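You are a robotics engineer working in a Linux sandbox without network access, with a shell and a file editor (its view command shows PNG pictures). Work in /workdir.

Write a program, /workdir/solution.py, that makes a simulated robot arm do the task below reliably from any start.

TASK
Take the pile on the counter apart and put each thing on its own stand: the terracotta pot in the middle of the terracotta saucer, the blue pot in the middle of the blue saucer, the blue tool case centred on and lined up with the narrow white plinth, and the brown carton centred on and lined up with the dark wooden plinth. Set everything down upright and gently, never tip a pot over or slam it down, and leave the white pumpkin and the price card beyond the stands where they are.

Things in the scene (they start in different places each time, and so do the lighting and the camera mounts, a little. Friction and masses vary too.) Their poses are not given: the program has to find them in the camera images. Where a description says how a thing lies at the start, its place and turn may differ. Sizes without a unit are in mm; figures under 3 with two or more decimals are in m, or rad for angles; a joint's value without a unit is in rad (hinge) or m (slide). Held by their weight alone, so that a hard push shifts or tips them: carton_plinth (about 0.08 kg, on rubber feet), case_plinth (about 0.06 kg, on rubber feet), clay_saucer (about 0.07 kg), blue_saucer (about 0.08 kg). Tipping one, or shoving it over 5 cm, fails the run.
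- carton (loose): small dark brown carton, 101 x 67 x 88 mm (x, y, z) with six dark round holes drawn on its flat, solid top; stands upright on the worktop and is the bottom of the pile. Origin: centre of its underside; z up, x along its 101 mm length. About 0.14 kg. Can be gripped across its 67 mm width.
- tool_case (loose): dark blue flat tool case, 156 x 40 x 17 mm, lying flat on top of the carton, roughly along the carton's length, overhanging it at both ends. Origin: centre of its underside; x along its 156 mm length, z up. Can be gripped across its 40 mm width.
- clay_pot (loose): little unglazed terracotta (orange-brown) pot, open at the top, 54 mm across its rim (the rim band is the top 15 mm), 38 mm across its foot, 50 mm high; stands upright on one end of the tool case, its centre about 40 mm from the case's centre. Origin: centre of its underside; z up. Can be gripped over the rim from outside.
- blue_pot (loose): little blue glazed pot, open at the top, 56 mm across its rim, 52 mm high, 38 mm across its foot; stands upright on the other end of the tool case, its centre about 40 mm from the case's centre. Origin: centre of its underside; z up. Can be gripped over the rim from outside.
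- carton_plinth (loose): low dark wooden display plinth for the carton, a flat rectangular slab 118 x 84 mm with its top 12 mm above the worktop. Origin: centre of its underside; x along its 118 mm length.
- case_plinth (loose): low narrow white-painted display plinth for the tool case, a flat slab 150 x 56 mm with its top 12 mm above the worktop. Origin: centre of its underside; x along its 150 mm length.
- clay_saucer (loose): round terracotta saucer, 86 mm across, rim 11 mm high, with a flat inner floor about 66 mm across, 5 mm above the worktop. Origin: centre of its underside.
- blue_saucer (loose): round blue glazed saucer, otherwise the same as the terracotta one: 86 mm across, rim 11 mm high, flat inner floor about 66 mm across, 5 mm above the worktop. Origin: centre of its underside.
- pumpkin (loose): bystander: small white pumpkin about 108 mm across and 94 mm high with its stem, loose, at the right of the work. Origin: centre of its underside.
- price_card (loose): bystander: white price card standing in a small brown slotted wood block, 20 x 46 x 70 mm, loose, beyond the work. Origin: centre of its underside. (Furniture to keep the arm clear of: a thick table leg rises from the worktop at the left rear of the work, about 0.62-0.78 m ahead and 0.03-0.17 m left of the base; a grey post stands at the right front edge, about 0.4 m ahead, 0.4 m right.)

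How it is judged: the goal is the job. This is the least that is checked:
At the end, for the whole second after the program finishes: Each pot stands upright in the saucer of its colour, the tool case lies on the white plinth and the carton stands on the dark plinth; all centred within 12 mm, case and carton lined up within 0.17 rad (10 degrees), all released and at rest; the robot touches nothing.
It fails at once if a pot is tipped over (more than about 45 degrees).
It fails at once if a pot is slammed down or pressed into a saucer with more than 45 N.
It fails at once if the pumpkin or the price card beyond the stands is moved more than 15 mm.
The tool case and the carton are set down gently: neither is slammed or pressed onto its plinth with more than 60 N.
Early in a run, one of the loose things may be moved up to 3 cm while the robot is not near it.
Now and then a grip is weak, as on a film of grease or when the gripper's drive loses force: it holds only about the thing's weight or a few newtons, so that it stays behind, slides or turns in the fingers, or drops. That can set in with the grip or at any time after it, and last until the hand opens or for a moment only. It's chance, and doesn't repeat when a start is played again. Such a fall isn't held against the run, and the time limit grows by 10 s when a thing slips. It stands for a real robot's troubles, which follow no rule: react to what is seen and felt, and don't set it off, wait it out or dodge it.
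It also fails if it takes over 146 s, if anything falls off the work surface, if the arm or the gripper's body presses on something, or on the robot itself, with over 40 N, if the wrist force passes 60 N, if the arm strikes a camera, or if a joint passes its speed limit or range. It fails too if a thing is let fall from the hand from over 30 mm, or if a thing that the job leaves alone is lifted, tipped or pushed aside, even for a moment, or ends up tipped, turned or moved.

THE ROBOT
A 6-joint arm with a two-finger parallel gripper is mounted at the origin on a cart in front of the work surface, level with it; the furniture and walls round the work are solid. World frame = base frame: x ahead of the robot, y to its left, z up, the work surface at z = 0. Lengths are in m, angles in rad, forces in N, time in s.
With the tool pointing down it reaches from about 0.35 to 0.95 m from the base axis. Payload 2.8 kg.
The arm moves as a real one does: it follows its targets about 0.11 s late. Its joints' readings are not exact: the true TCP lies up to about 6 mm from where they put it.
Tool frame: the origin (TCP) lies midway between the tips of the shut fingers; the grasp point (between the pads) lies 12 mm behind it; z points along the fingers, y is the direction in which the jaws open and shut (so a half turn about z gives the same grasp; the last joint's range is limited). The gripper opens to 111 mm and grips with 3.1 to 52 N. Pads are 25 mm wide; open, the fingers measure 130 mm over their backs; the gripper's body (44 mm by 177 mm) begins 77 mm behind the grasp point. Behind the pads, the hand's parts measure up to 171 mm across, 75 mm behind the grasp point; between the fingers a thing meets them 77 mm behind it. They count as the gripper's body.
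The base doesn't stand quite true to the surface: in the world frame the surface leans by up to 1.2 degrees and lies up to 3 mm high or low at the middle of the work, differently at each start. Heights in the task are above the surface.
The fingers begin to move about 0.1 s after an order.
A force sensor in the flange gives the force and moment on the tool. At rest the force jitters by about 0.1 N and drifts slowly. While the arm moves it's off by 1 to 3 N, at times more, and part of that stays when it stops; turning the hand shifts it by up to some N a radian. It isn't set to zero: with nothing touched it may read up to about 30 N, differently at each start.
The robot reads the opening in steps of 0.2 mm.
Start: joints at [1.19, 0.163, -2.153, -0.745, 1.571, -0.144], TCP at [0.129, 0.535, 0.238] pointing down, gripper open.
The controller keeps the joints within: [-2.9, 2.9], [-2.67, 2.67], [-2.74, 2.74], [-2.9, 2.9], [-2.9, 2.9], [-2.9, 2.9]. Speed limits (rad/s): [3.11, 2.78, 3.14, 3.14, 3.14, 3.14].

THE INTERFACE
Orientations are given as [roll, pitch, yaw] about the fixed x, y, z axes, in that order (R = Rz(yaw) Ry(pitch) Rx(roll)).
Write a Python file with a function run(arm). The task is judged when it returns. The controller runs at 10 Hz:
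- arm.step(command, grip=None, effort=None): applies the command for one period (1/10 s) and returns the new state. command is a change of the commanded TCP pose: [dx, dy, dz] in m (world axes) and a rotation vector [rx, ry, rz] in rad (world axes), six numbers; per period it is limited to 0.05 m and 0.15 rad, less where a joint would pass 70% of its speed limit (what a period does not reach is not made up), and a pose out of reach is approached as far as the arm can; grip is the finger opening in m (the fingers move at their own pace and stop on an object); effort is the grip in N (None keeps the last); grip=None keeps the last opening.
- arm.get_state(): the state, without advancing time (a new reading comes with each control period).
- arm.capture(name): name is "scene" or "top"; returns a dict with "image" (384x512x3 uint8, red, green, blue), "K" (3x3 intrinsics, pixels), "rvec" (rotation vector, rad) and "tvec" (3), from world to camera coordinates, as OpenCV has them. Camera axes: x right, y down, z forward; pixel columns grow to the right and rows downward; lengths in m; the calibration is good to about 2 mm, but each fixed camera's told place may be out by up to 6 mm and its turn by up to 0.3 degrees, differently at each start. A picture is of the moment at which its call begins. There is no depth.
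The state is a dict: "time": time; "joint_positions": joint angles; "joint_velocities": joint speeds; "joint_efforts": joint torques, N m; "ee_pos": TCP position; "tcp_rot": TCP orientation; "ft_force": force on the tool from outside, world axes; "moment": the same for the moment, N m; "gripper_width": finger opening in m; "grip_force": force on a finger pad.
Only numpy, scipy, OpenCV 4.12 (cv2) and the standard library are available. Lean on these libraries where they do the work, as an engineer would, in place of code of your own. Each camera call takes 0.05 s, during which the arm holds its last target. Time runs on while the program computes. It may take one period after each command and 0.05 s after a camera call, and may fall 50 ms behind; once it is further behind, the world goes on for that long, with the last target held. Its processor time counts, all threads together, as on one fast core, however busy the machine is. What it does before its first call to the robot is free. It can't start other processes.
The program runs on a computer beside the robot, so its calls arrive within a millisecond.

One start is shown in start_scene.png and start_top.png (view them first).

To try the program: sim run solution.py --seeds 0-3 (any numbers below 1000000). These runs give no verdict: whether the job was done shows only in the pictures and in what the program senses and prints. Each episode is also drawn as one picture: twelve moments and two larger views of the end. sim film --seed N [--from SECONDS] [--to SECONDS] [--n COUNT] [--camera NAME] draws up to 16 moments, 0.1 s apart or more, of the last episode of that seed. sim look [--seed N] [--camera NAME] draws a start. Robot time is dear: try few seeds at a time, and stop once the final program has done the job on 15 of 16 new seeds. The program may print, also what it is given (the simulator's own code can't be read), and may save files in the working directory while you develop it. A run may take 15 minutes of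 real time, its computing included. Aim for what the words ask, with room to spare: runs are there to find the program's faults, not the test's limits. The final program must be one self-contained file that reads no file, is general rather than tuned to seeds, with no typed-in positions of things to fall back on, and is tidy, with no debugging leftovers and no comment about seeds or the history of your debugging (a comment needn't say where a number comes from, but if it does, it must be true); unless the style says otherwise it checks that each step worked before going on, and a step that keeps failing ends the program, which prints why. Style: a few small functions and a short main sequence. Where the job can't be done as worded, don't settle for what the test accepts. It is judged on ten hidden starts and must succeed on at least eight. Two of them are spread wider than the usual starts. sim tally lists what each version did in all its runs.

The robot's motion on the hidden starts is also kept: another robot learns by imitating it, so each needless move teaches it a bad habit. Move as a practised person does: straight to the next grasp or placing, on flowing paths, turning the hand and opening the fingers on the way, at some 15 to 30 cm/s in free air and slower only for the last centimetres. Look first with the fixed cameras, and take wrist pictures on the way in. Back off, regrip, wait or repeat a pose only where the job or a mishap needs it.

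View /workdir/start_scene.png

View /workdir/start_top.png

```bash
cd /workdir; ls -la; sim --help; sim run --help; sim look --help; sim film --help; nproc; python3 -c "import cv2,scipy,numpy;print(cv2.__version__,scipy.__version__,numpy.__version__)"; python3 -c "import matplotlib"
```

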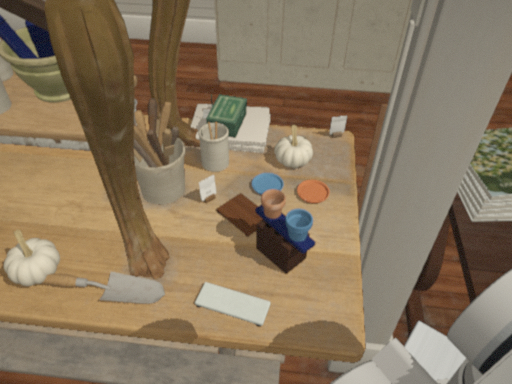

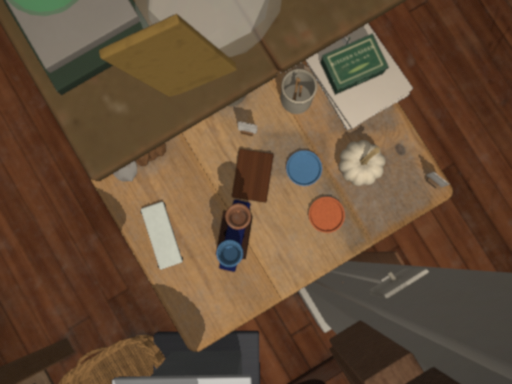

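```text
total 544
drwxr-xr-x  3 agent agent   4096 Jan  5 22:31 .
drwxr-xr-x 23 root  root    4096 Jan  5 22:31 ..
drwxr-xr-x  2 agent agent   4096 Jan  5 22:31 pics
-rw-r--r--  1 agent agent 311051 Jan  1  1970 start_scene.png
-rw-r--r--  1 agent agent 230017 Jan  1  1970 start_top.png
usage: sim [-h] {run,look,film,tally} ...

positional arguments:
  {run,look,film,tally}

options:
  -h, --help            show this help message and exit
usage: sim run [-h] [--seeds SEEDS] [--film] program

positional arguments:
  program

options:
  -h, --help     show this help message and exit
  --seeds SEEDS
  --film
usage: sim look [-h] [--seed SEED] [--camera CAMERA]

options:
  -h, --help       show this help message and exit
  --seed SEED
  --camera CAMERA
usage: sim film [-h] [--seed SEED] [--from START] [--to STOP] [--n N]
                [--camera CAMERA]

options:
  -h, --help       show this help message and exit
  --seed SEED
  --from START
  --to STOP
  --n N
  --camera CAMERA
4
4.12.0 1.16.1 2.3.5
Traceback (most recent call last):
  File "<string>", line 1, in <module>
    import matplotlib
ModuleNotFoundError: No module named 'matplotlib'
```

```bash
cd /workdir; mkdir -p data; sim look --seed 1; sim look --seed 2 --camera top; ls pics
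cat > cap.py <<'E'
import numpy as np, pickle, time, os
def run(arm):
    d={n:[arm.capture(n) for _ in range(2)] for n in ("scene","top")}
    d['state']=arm.get_state()
    np.set_printoptions(precision=4,suppress=True)
    print(d['state'])
    for n in ("scene","top"):
        print(n,{k:v for k,v in d[n][0].items() if k!='image'})
    f='data/cap_%d.pkl'%time.time_ns()
    pickle.dump(d,open(f,'wb')); print(f)
E
sim run cap.py --seeds 0-1; ls data pics; sim tally
```

```text
picture: /workdir/pics/look_1.png
picture: /workdir/pics/look_2.png
look_1.png
look_2.png
seed 0: ran (1.5 s)
  peaks (forces smoothed over 0.04 s; joint_speed as a share of its limit): {'wrist_N': 0.02, 'joint_speed': 0.0}
  printed:
    {'time': 0.2, 'joint_positions': array([ 1.1896,  0.1631, -2.1538, -0.7445,  1.5708, -0.1444]), 'joint_velocities': array([-0.0014,  0.    , -0.0002, -0.0001, -0.001 ,  0.0004]), 'joint_efforts': array([  0.0114, -32.2818,  16.3976,  -4.3393,   0.0306,  -0.0664]), 'ee_pos': array([0.1289, 0.5342, 0.2378]), 'tcp_rot': array([-3.1414,  0.0016,  1.334 ]), 'ft_force': array([  7.0676,  14.0682, -23.9222]), 'moment': array([ 0.3732, -0.4452, -0.157 ]), 'grip_force': 0.0, 'gripper_width': 0.11093599999999999}
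    scene {'K': array([[455.1017,   0.    , 254.544 ],
           [  0.    , 455.1017, 196.8105],
           [  0.    ,   0.    ,   1.    ]]), 'rvec': array([ 0.7493, -2.6021,  1.0561]), 'tvec': array([0.3588, 0.3861, 0.7897])}
    top {'K': array([[599.3833,   0.    , 253.838 ],
           [  0.    , 599.3833, 193.8922],
           [  0.    ,   0.    ,   1.    ]]), 'rvec': array([ 2.1708, -2.166 ,  0.0925]), 'tvec': array([-0.1676,  0.5897,  1.3528])}
    data/cap_1799188341023661741.pkl
seed 1: ran (1.5 s)
  peaks (forces smoothed over 0.04 s; joint_speed as a share of its limit): {'wrist_N': 0.01, 'joint_speed': 0.0}
  printed:
    {'time': 0.2, 'joint_positions': array([ 1.1896,  0.1631, -2.1538, -0.7445,  1.5708, -0.1444]), 'joint_velocities': array([-0.0002, -0.0005, -0.002 , -0.0004, -0.0001,  0.0001]), 'joint_efforts': array([ -0.4186, -31.6291,  23.4333,  -4.3737,   0.0126,  -0.0053]), 'ee_pos': array([0.1289, 0.5342, 0.2378]), 'tcp_rot': array([-3.1413,  0.0016,  1.334 ]), 'ft_force': array([  2.0395, -13.4893,  -6.2753]), 'moment': array([-0.1591,  0.0388, -0.1396]), 'grip_force': 0.0, 'gripper_width': 0.11093599999999999}
    scene {'K': array([[455.1017,   0.    , 254.544 ],
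           [  0.    , 455.1017, 196.8105],
           [  0.    ,   0.    ,   1.    ]]), 'rvec': array([ 0.8409, -2.5824,  1.0633]), 'tvec': array([0.3861, 0.4034, 0.7886])}
    top {'K': array([[599.3833,   0.    , 253.838 ],
           [  0.    , 599.3833, 193.8922],
           [  0.    ,   0.    ,   1.    ]]), 'rvec': array([ 2.1766, -2.2183,  0.0672]), 'tvec': array([-0.1731,  0.5598,  1.3658])}
    data/cap_1799188339568797993.pkl
2 run
data:
cap_1799188339568797993.pkl
cap_1799188341023661741.pkl

pics:
look_1.png
look_2.png
version 1, cap.py: 2 runs, on seeds 0-1; peak wrist force 0 N, highest fall 0 mm, largest shift of a thing to be left alone 0 mm
The program as it stands hasn't run.
```

View /workdir/pics/look_1.png

View /workdir/pics/look_2.png

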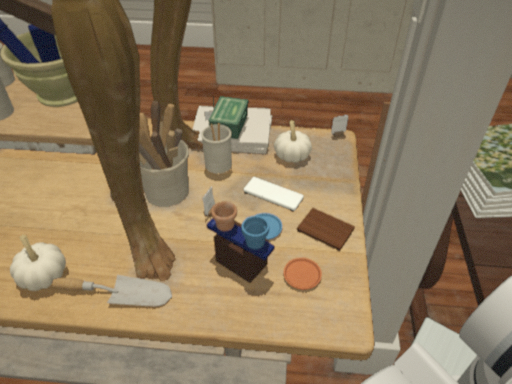

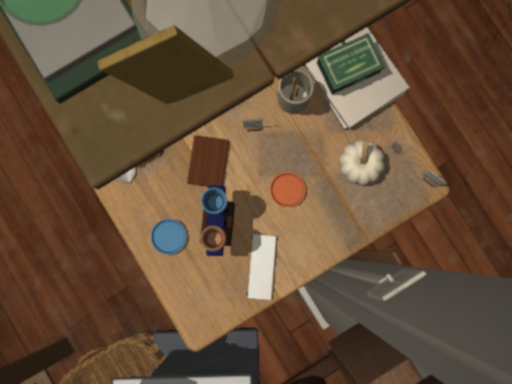

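```bash
cd /workdir; mv data/cap_1799188341023661741.pkl data/s0.pkl; mv data/cap_1799188339568797993.pkl data/s1.pkl
cat > cap.py <<'E'
import numpy as np, pickle, time, os
def run(arm):
    d={n:[arm.capture(n) for _ in range(2)] for n in ("scene","top")}
    f='data/cap_%d.pkl'%time.time_ns()
    pickle.dump(d,open(f,'wb')); print(f)
E
sim run cap.py --seeds 2-15 > out.txt; python3 - <<'E'
import re,os
t=open('out.txt').read()
for s,f in re.findall(r'seed (\d+):.*?(data/cap_\d+.pkl)',t,re.S): os.rename(f,f'data/s{s}.pkl')
import pickle,cv2,numpy as np
np.set_printoptions(precision=3,suppress=True)
T=[];S=[]
for s in range(16):
    d=pickle.load(open(f'data/s{s}.pkl','rb'))
    for n in ('scene','top'):
        c=d[n][0];R=cv2.Rodrigues(c['rvec'])[0];print(n,-R.T@c['tvec'],np.std(c['image'].astype(float)-d[n][1]['image']),end=' ')
    print()
    T.append(cv2.resize(d['top'][0]['image'][80:350,100:400],None,fx=1.6,fy=1.6,interpolation=cv2.INTER_CUBIC))
    S.append(cv2.resize(d['scene'][0]['image'][130:350,150:390],None,fx=2,fy=2,interpolation=cv2.INTER_CUBIC))
for n,L in (('T',T),('S',S)):
    cv2.imwrite(f'pics/{n}.png',np.vstack([np.hstack(L[i:i+4]) for i in range(0,16,4)])[...,::-1])
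E
```

View /workdir/pics/T.png

View /workdir/pics/S.png

```text
scene [0.134 0.418 0.842] 2.7811366084459888 top [ 0.46  -0.179  1.401] 0.749192214400632 
scene [0.164 0.447 0.841] 2.956067196138851 top [ 0.482 -0.173  1.395] 0.7707386744429172 
scene [0.126 0.415 0.847] 2.940673806975735 top [ 0.44  -0.202  1.421] 0.7555134744771945 
scene [0.122 0.434 0.837] 3.0381552862016705 top [ 0.432 -0.191  1.412] 0.7589897116732214 
scene [0.156 0.453 0.862] 2.9475621924449977 top [ 0.477 -0.171  1.394] 0.7659334340623503 
scene [0.141 0.441 0.844] 3.0596495508877917 top [ 0.436 -0.201  1.419] 0.7939369148270338 
scene [0.164 0.452 0.868] 2.841455400257122 top [ 0.464 -0.2    1.425] 0.8118043803554574 
scene [0.112 0.421 0.836] 2.890010748698007 top [ 0.447 -0.188  1.391] 0.8237676323775538 
scene [0.125 0.448 0.854] 2.7482563391409287 top [ 0.444 -0.167  1.413] 0.779194494393653 
scene [0.142 0.466 0.833] 3.0436011747608536 top [ 0.452 -0.171  1.418] 0.7710928086353652 
scene [0.132 0.442 0.843] 2.733473221530573 top [ 0.468 -0.191  1.427] 0.7383784124150837 
scene [0.115 0.457 0.843] 3.118223103862083 top [ 0.426 -0.169  1.388] 0.7533377980338101 
scene [0.139 0.451 0.837] 3.2110831228134993 top [ 0.421 -0.17   1.422] 0.7637548384407941 
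scene [0.148 0.441 0.843] 3.0930249487984938 top [ 0.476 -0.198  1.401] 0.752161008226962 
scene [0.132 0.449 0.822] 2.885480760098403 top [ 0.422 -0.17   1.39 ] 0.7565246095727739 
scene [0.112 0.428 0.834] 3.066059825396118 top [ 0.434 -0.213  1.387] 0.7740433322963859
```

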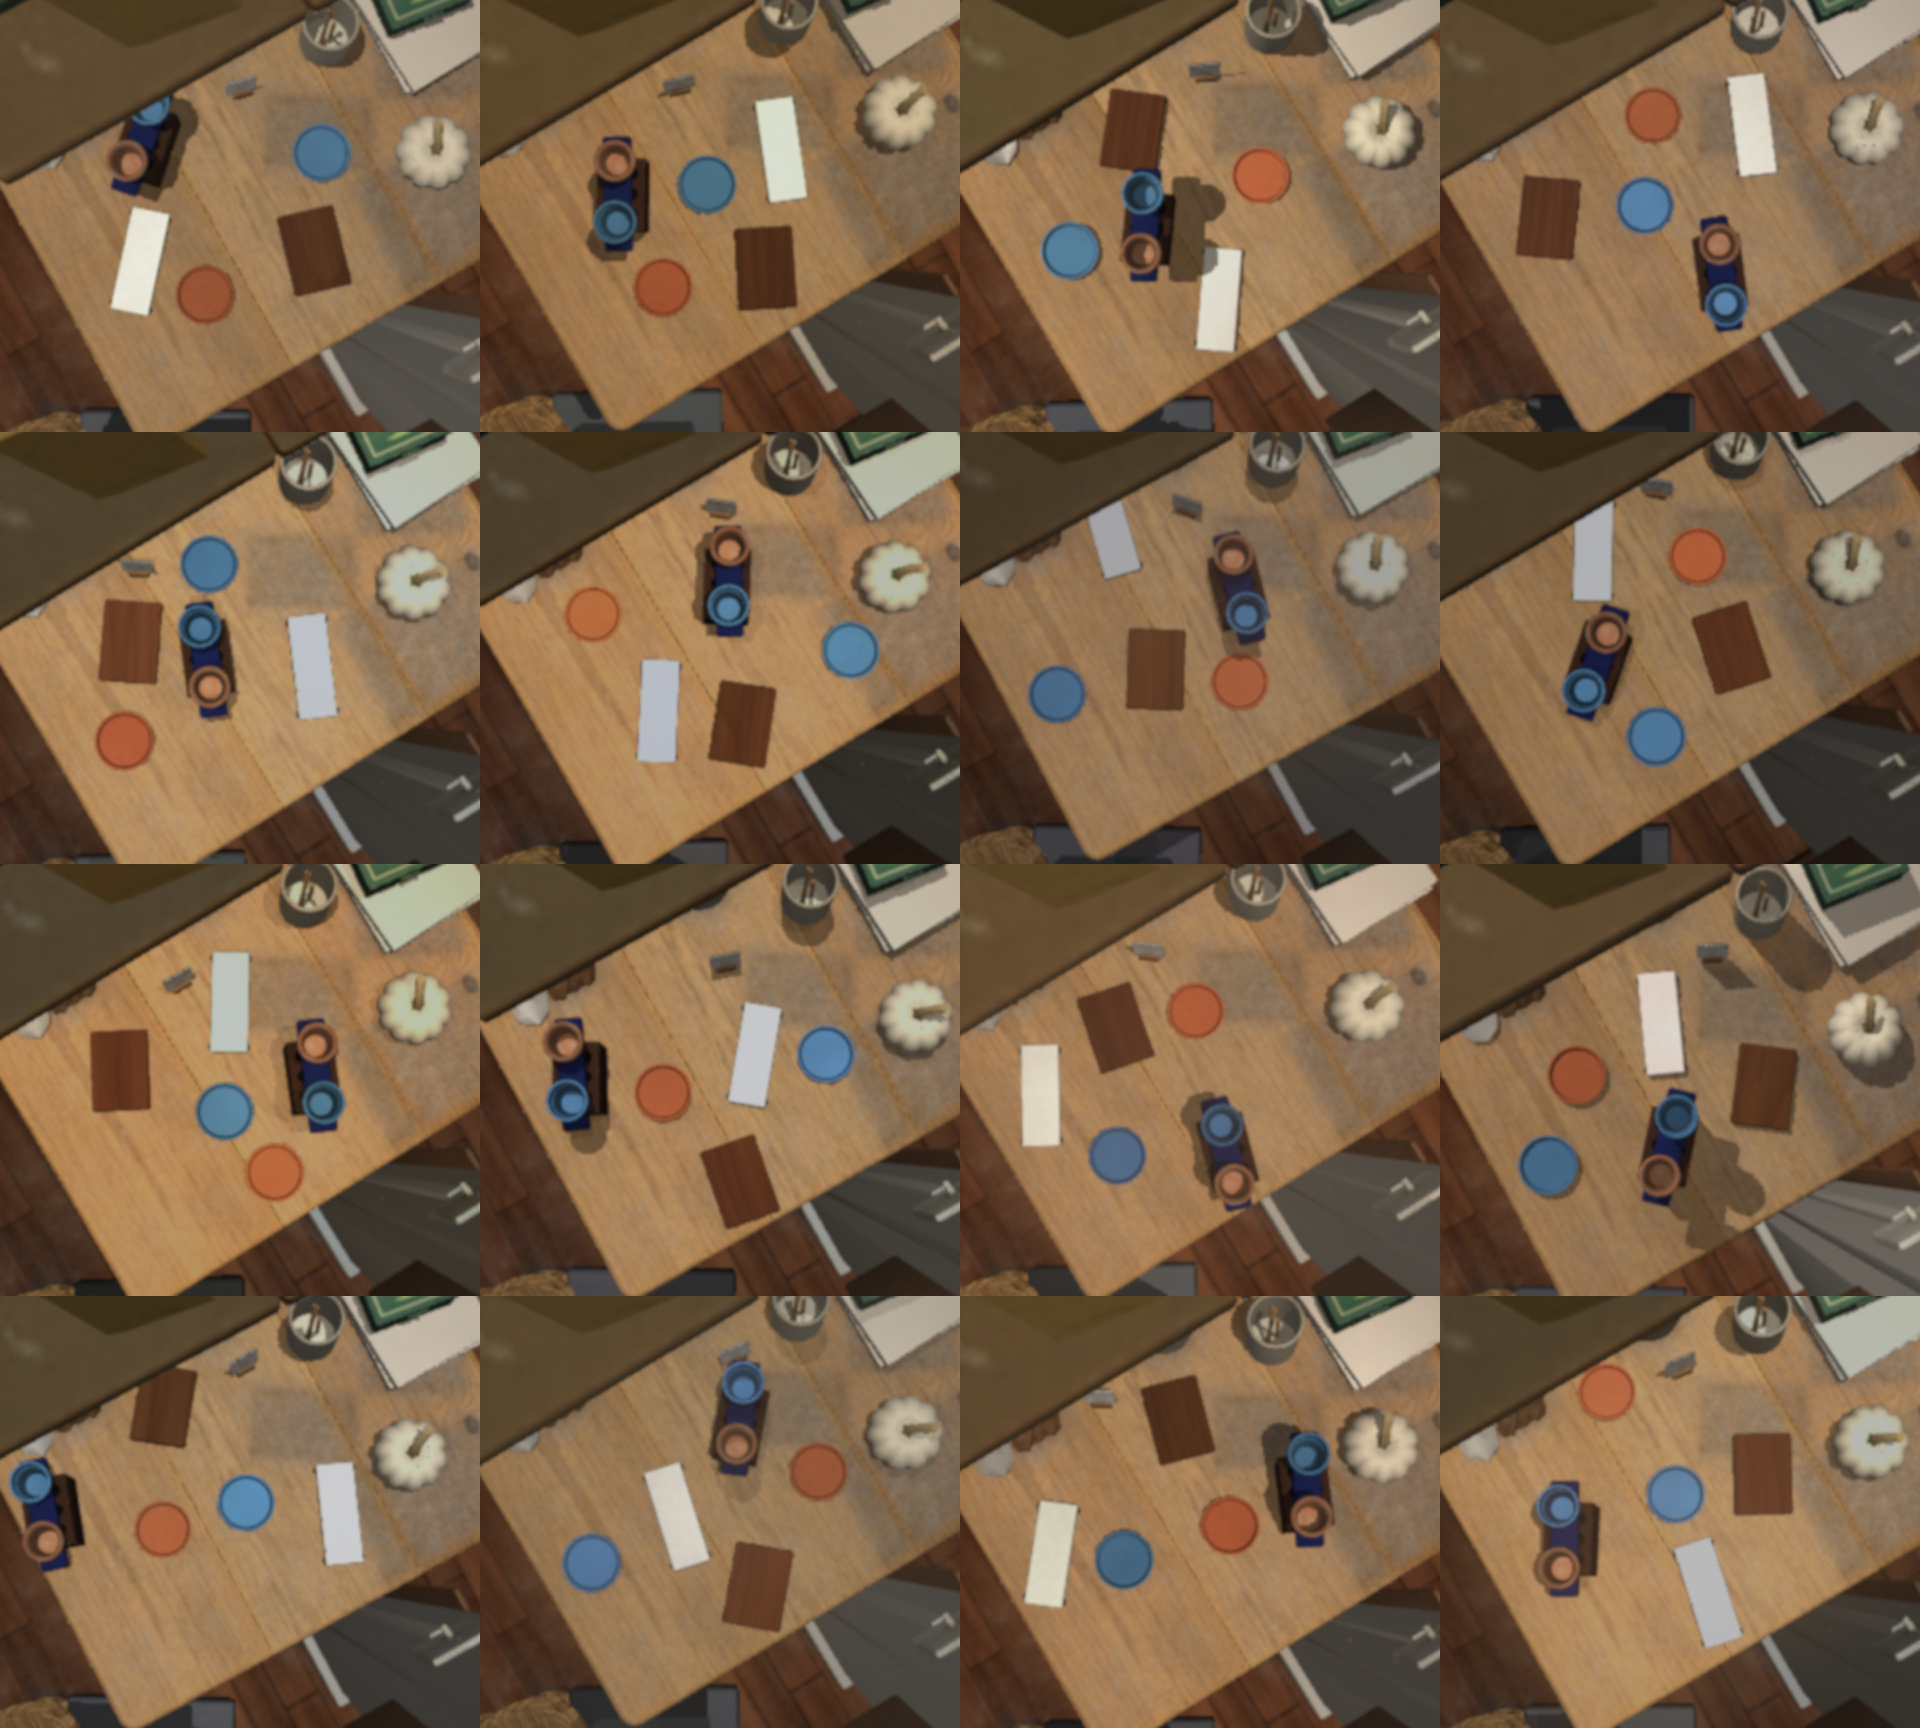

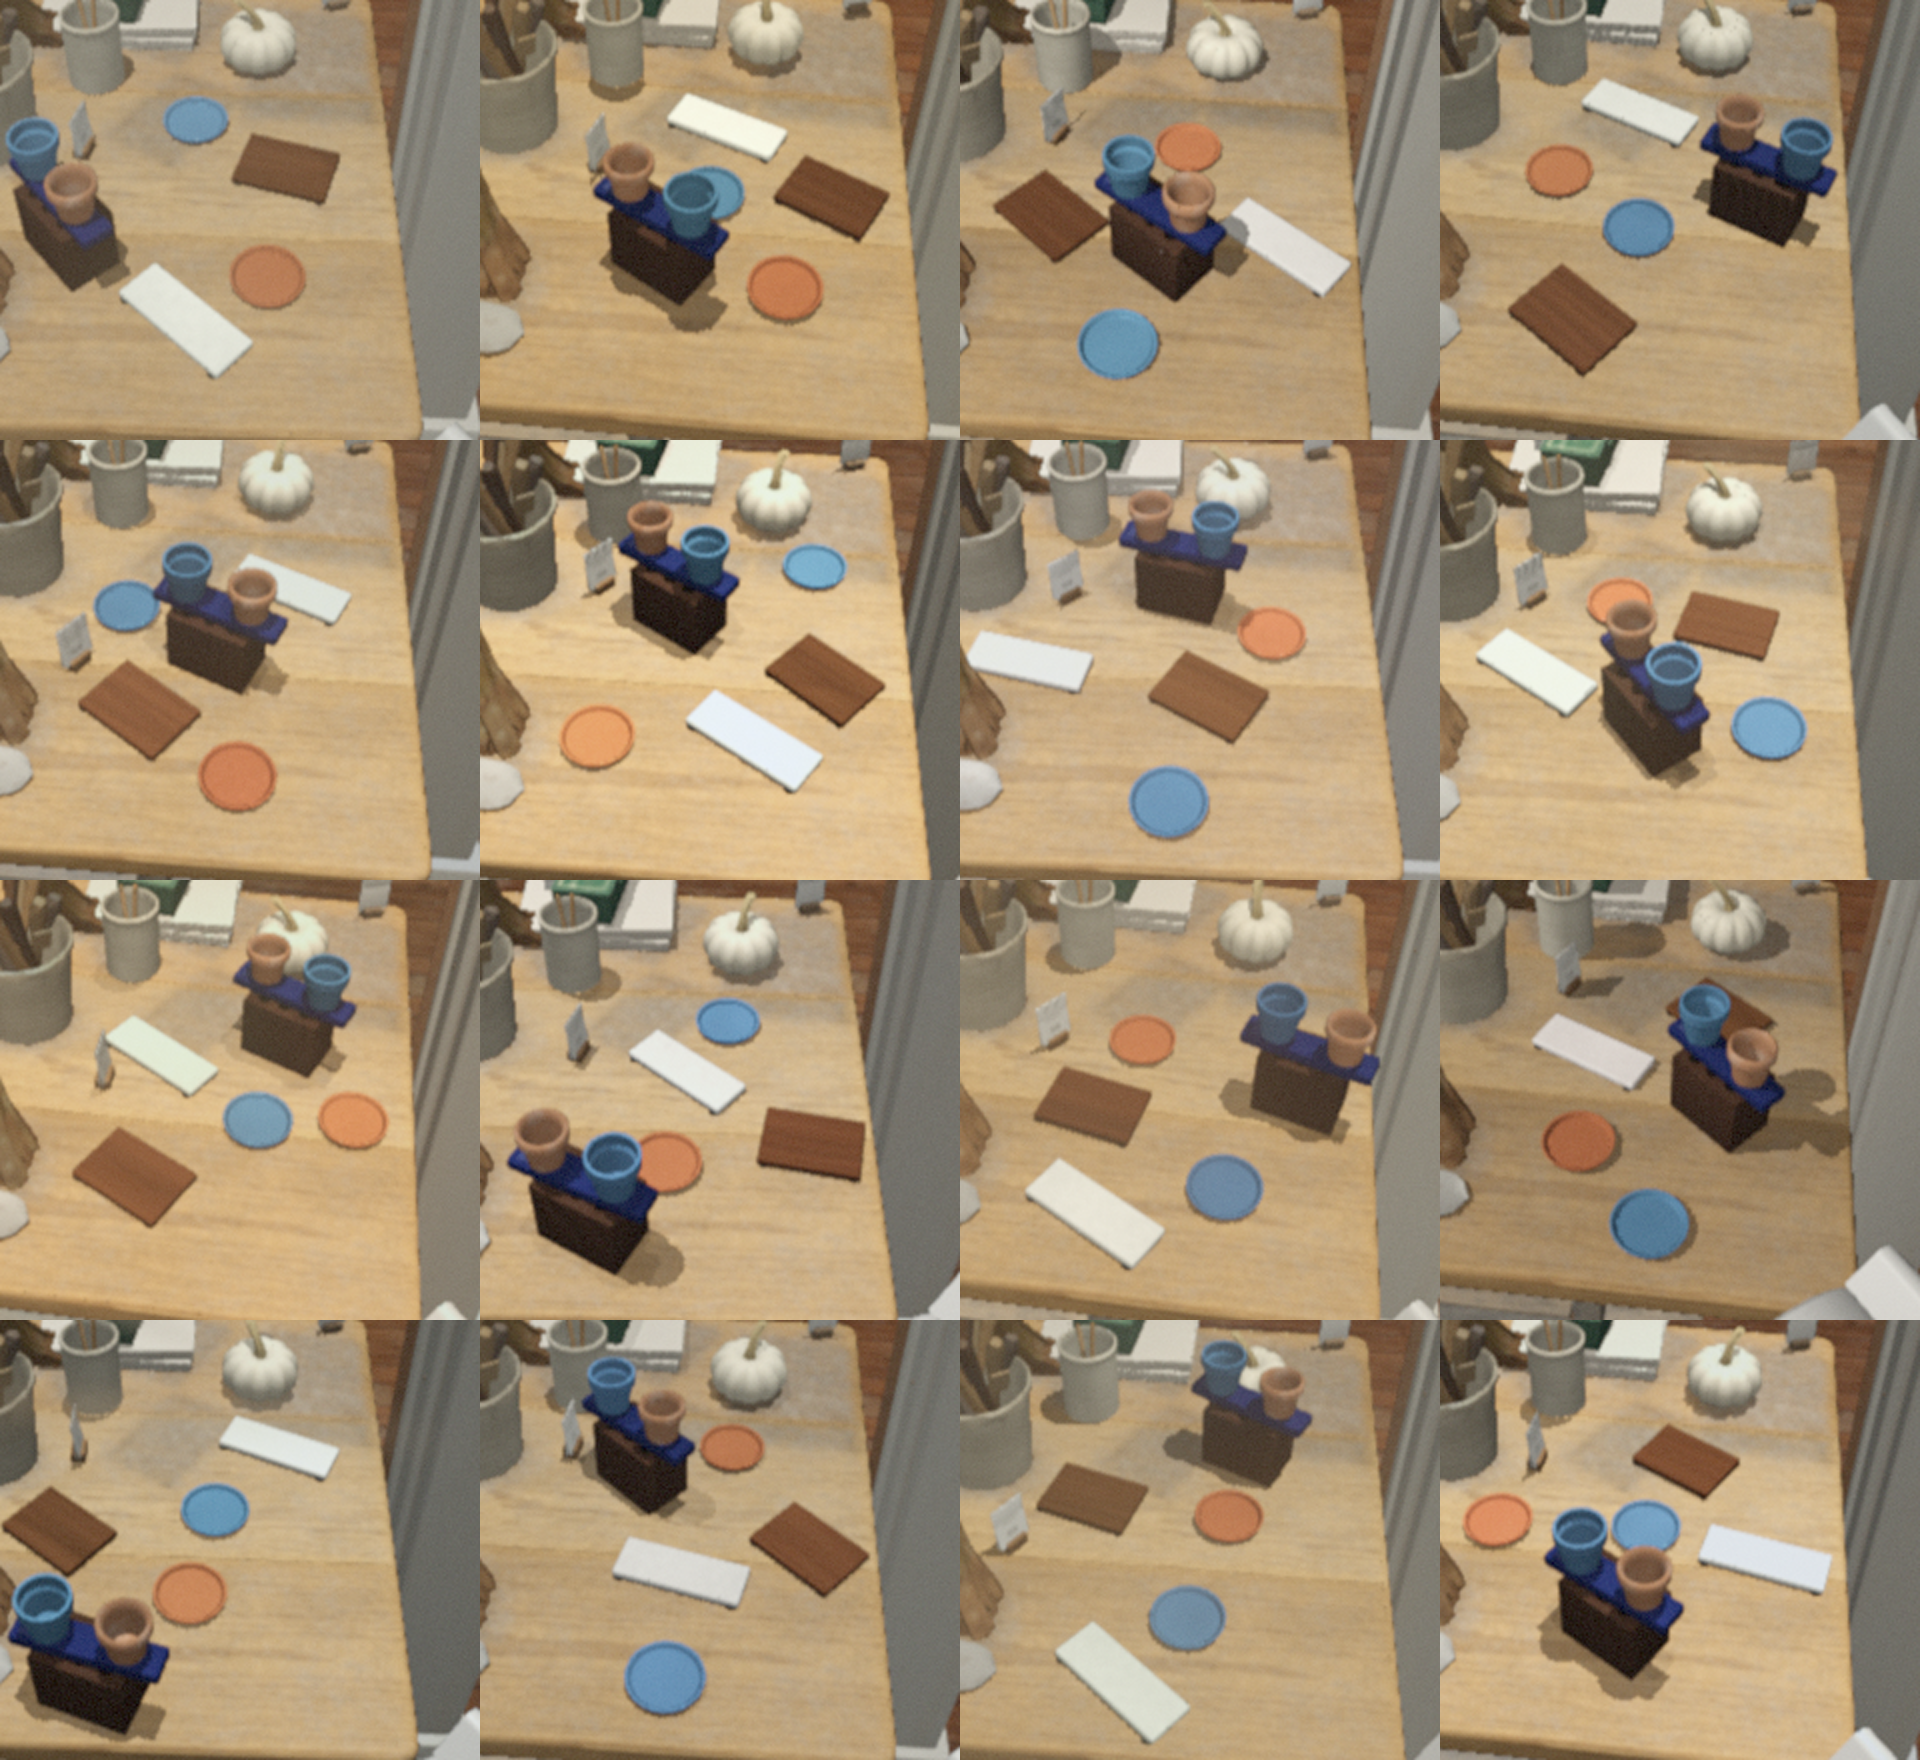

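```bash
cd /workdir; cat > rect.py <<'E'
import pickle,cv2,numpy as np
def rect(c,z):
    xs=np.arange(1.0,0.1,-0.001);ys=np.arange(0.3,-0.65,-0.001)
    X,Y=np.meshgrid(xs,ys,indexing='ij');P=np.stack([X,Y,X*0+z],-1)
    R=cv2.Rodrigues(c['rvec'])[0];q=(P@R.T+c['tvec'])@c['K'].T;uv=(q[...,:2]/q[...,2:]).astype('f4')
    im=cv2.remap(c['image'],uv,None,cv2.INTER_CUBIC)
    for i in range(0,900,100): cv2.line(im,(0,i),(950,i),(0,255,0),1);cv2.putText(im,'%.1f'%xs[i],(0,i+14),0,.5,(255,255,255))
    for i in range(0,950,100): cv2.line(im,(i,0),(i,900),(0,255,0),1);cv2.putText(im,'%.1f'%ys[i],(i,890),0,.5,(255,255,255))
    return im
o=[]
for s in (0,14):
    d=pickle.load(open(f'data/s{s}.pkl','rb'))
    o.append(np.hstack([rect(d['top'][0],0),rect(d['scene'][0],0)]))
cv2.imwrite('pics/r.png',np.vstack(o)[...,::-1])
E
python3 rect.py; sim look --seed 0 --camera x
```

View /workdir/pics/r.png

```text
refused: cameras: scene, top
```

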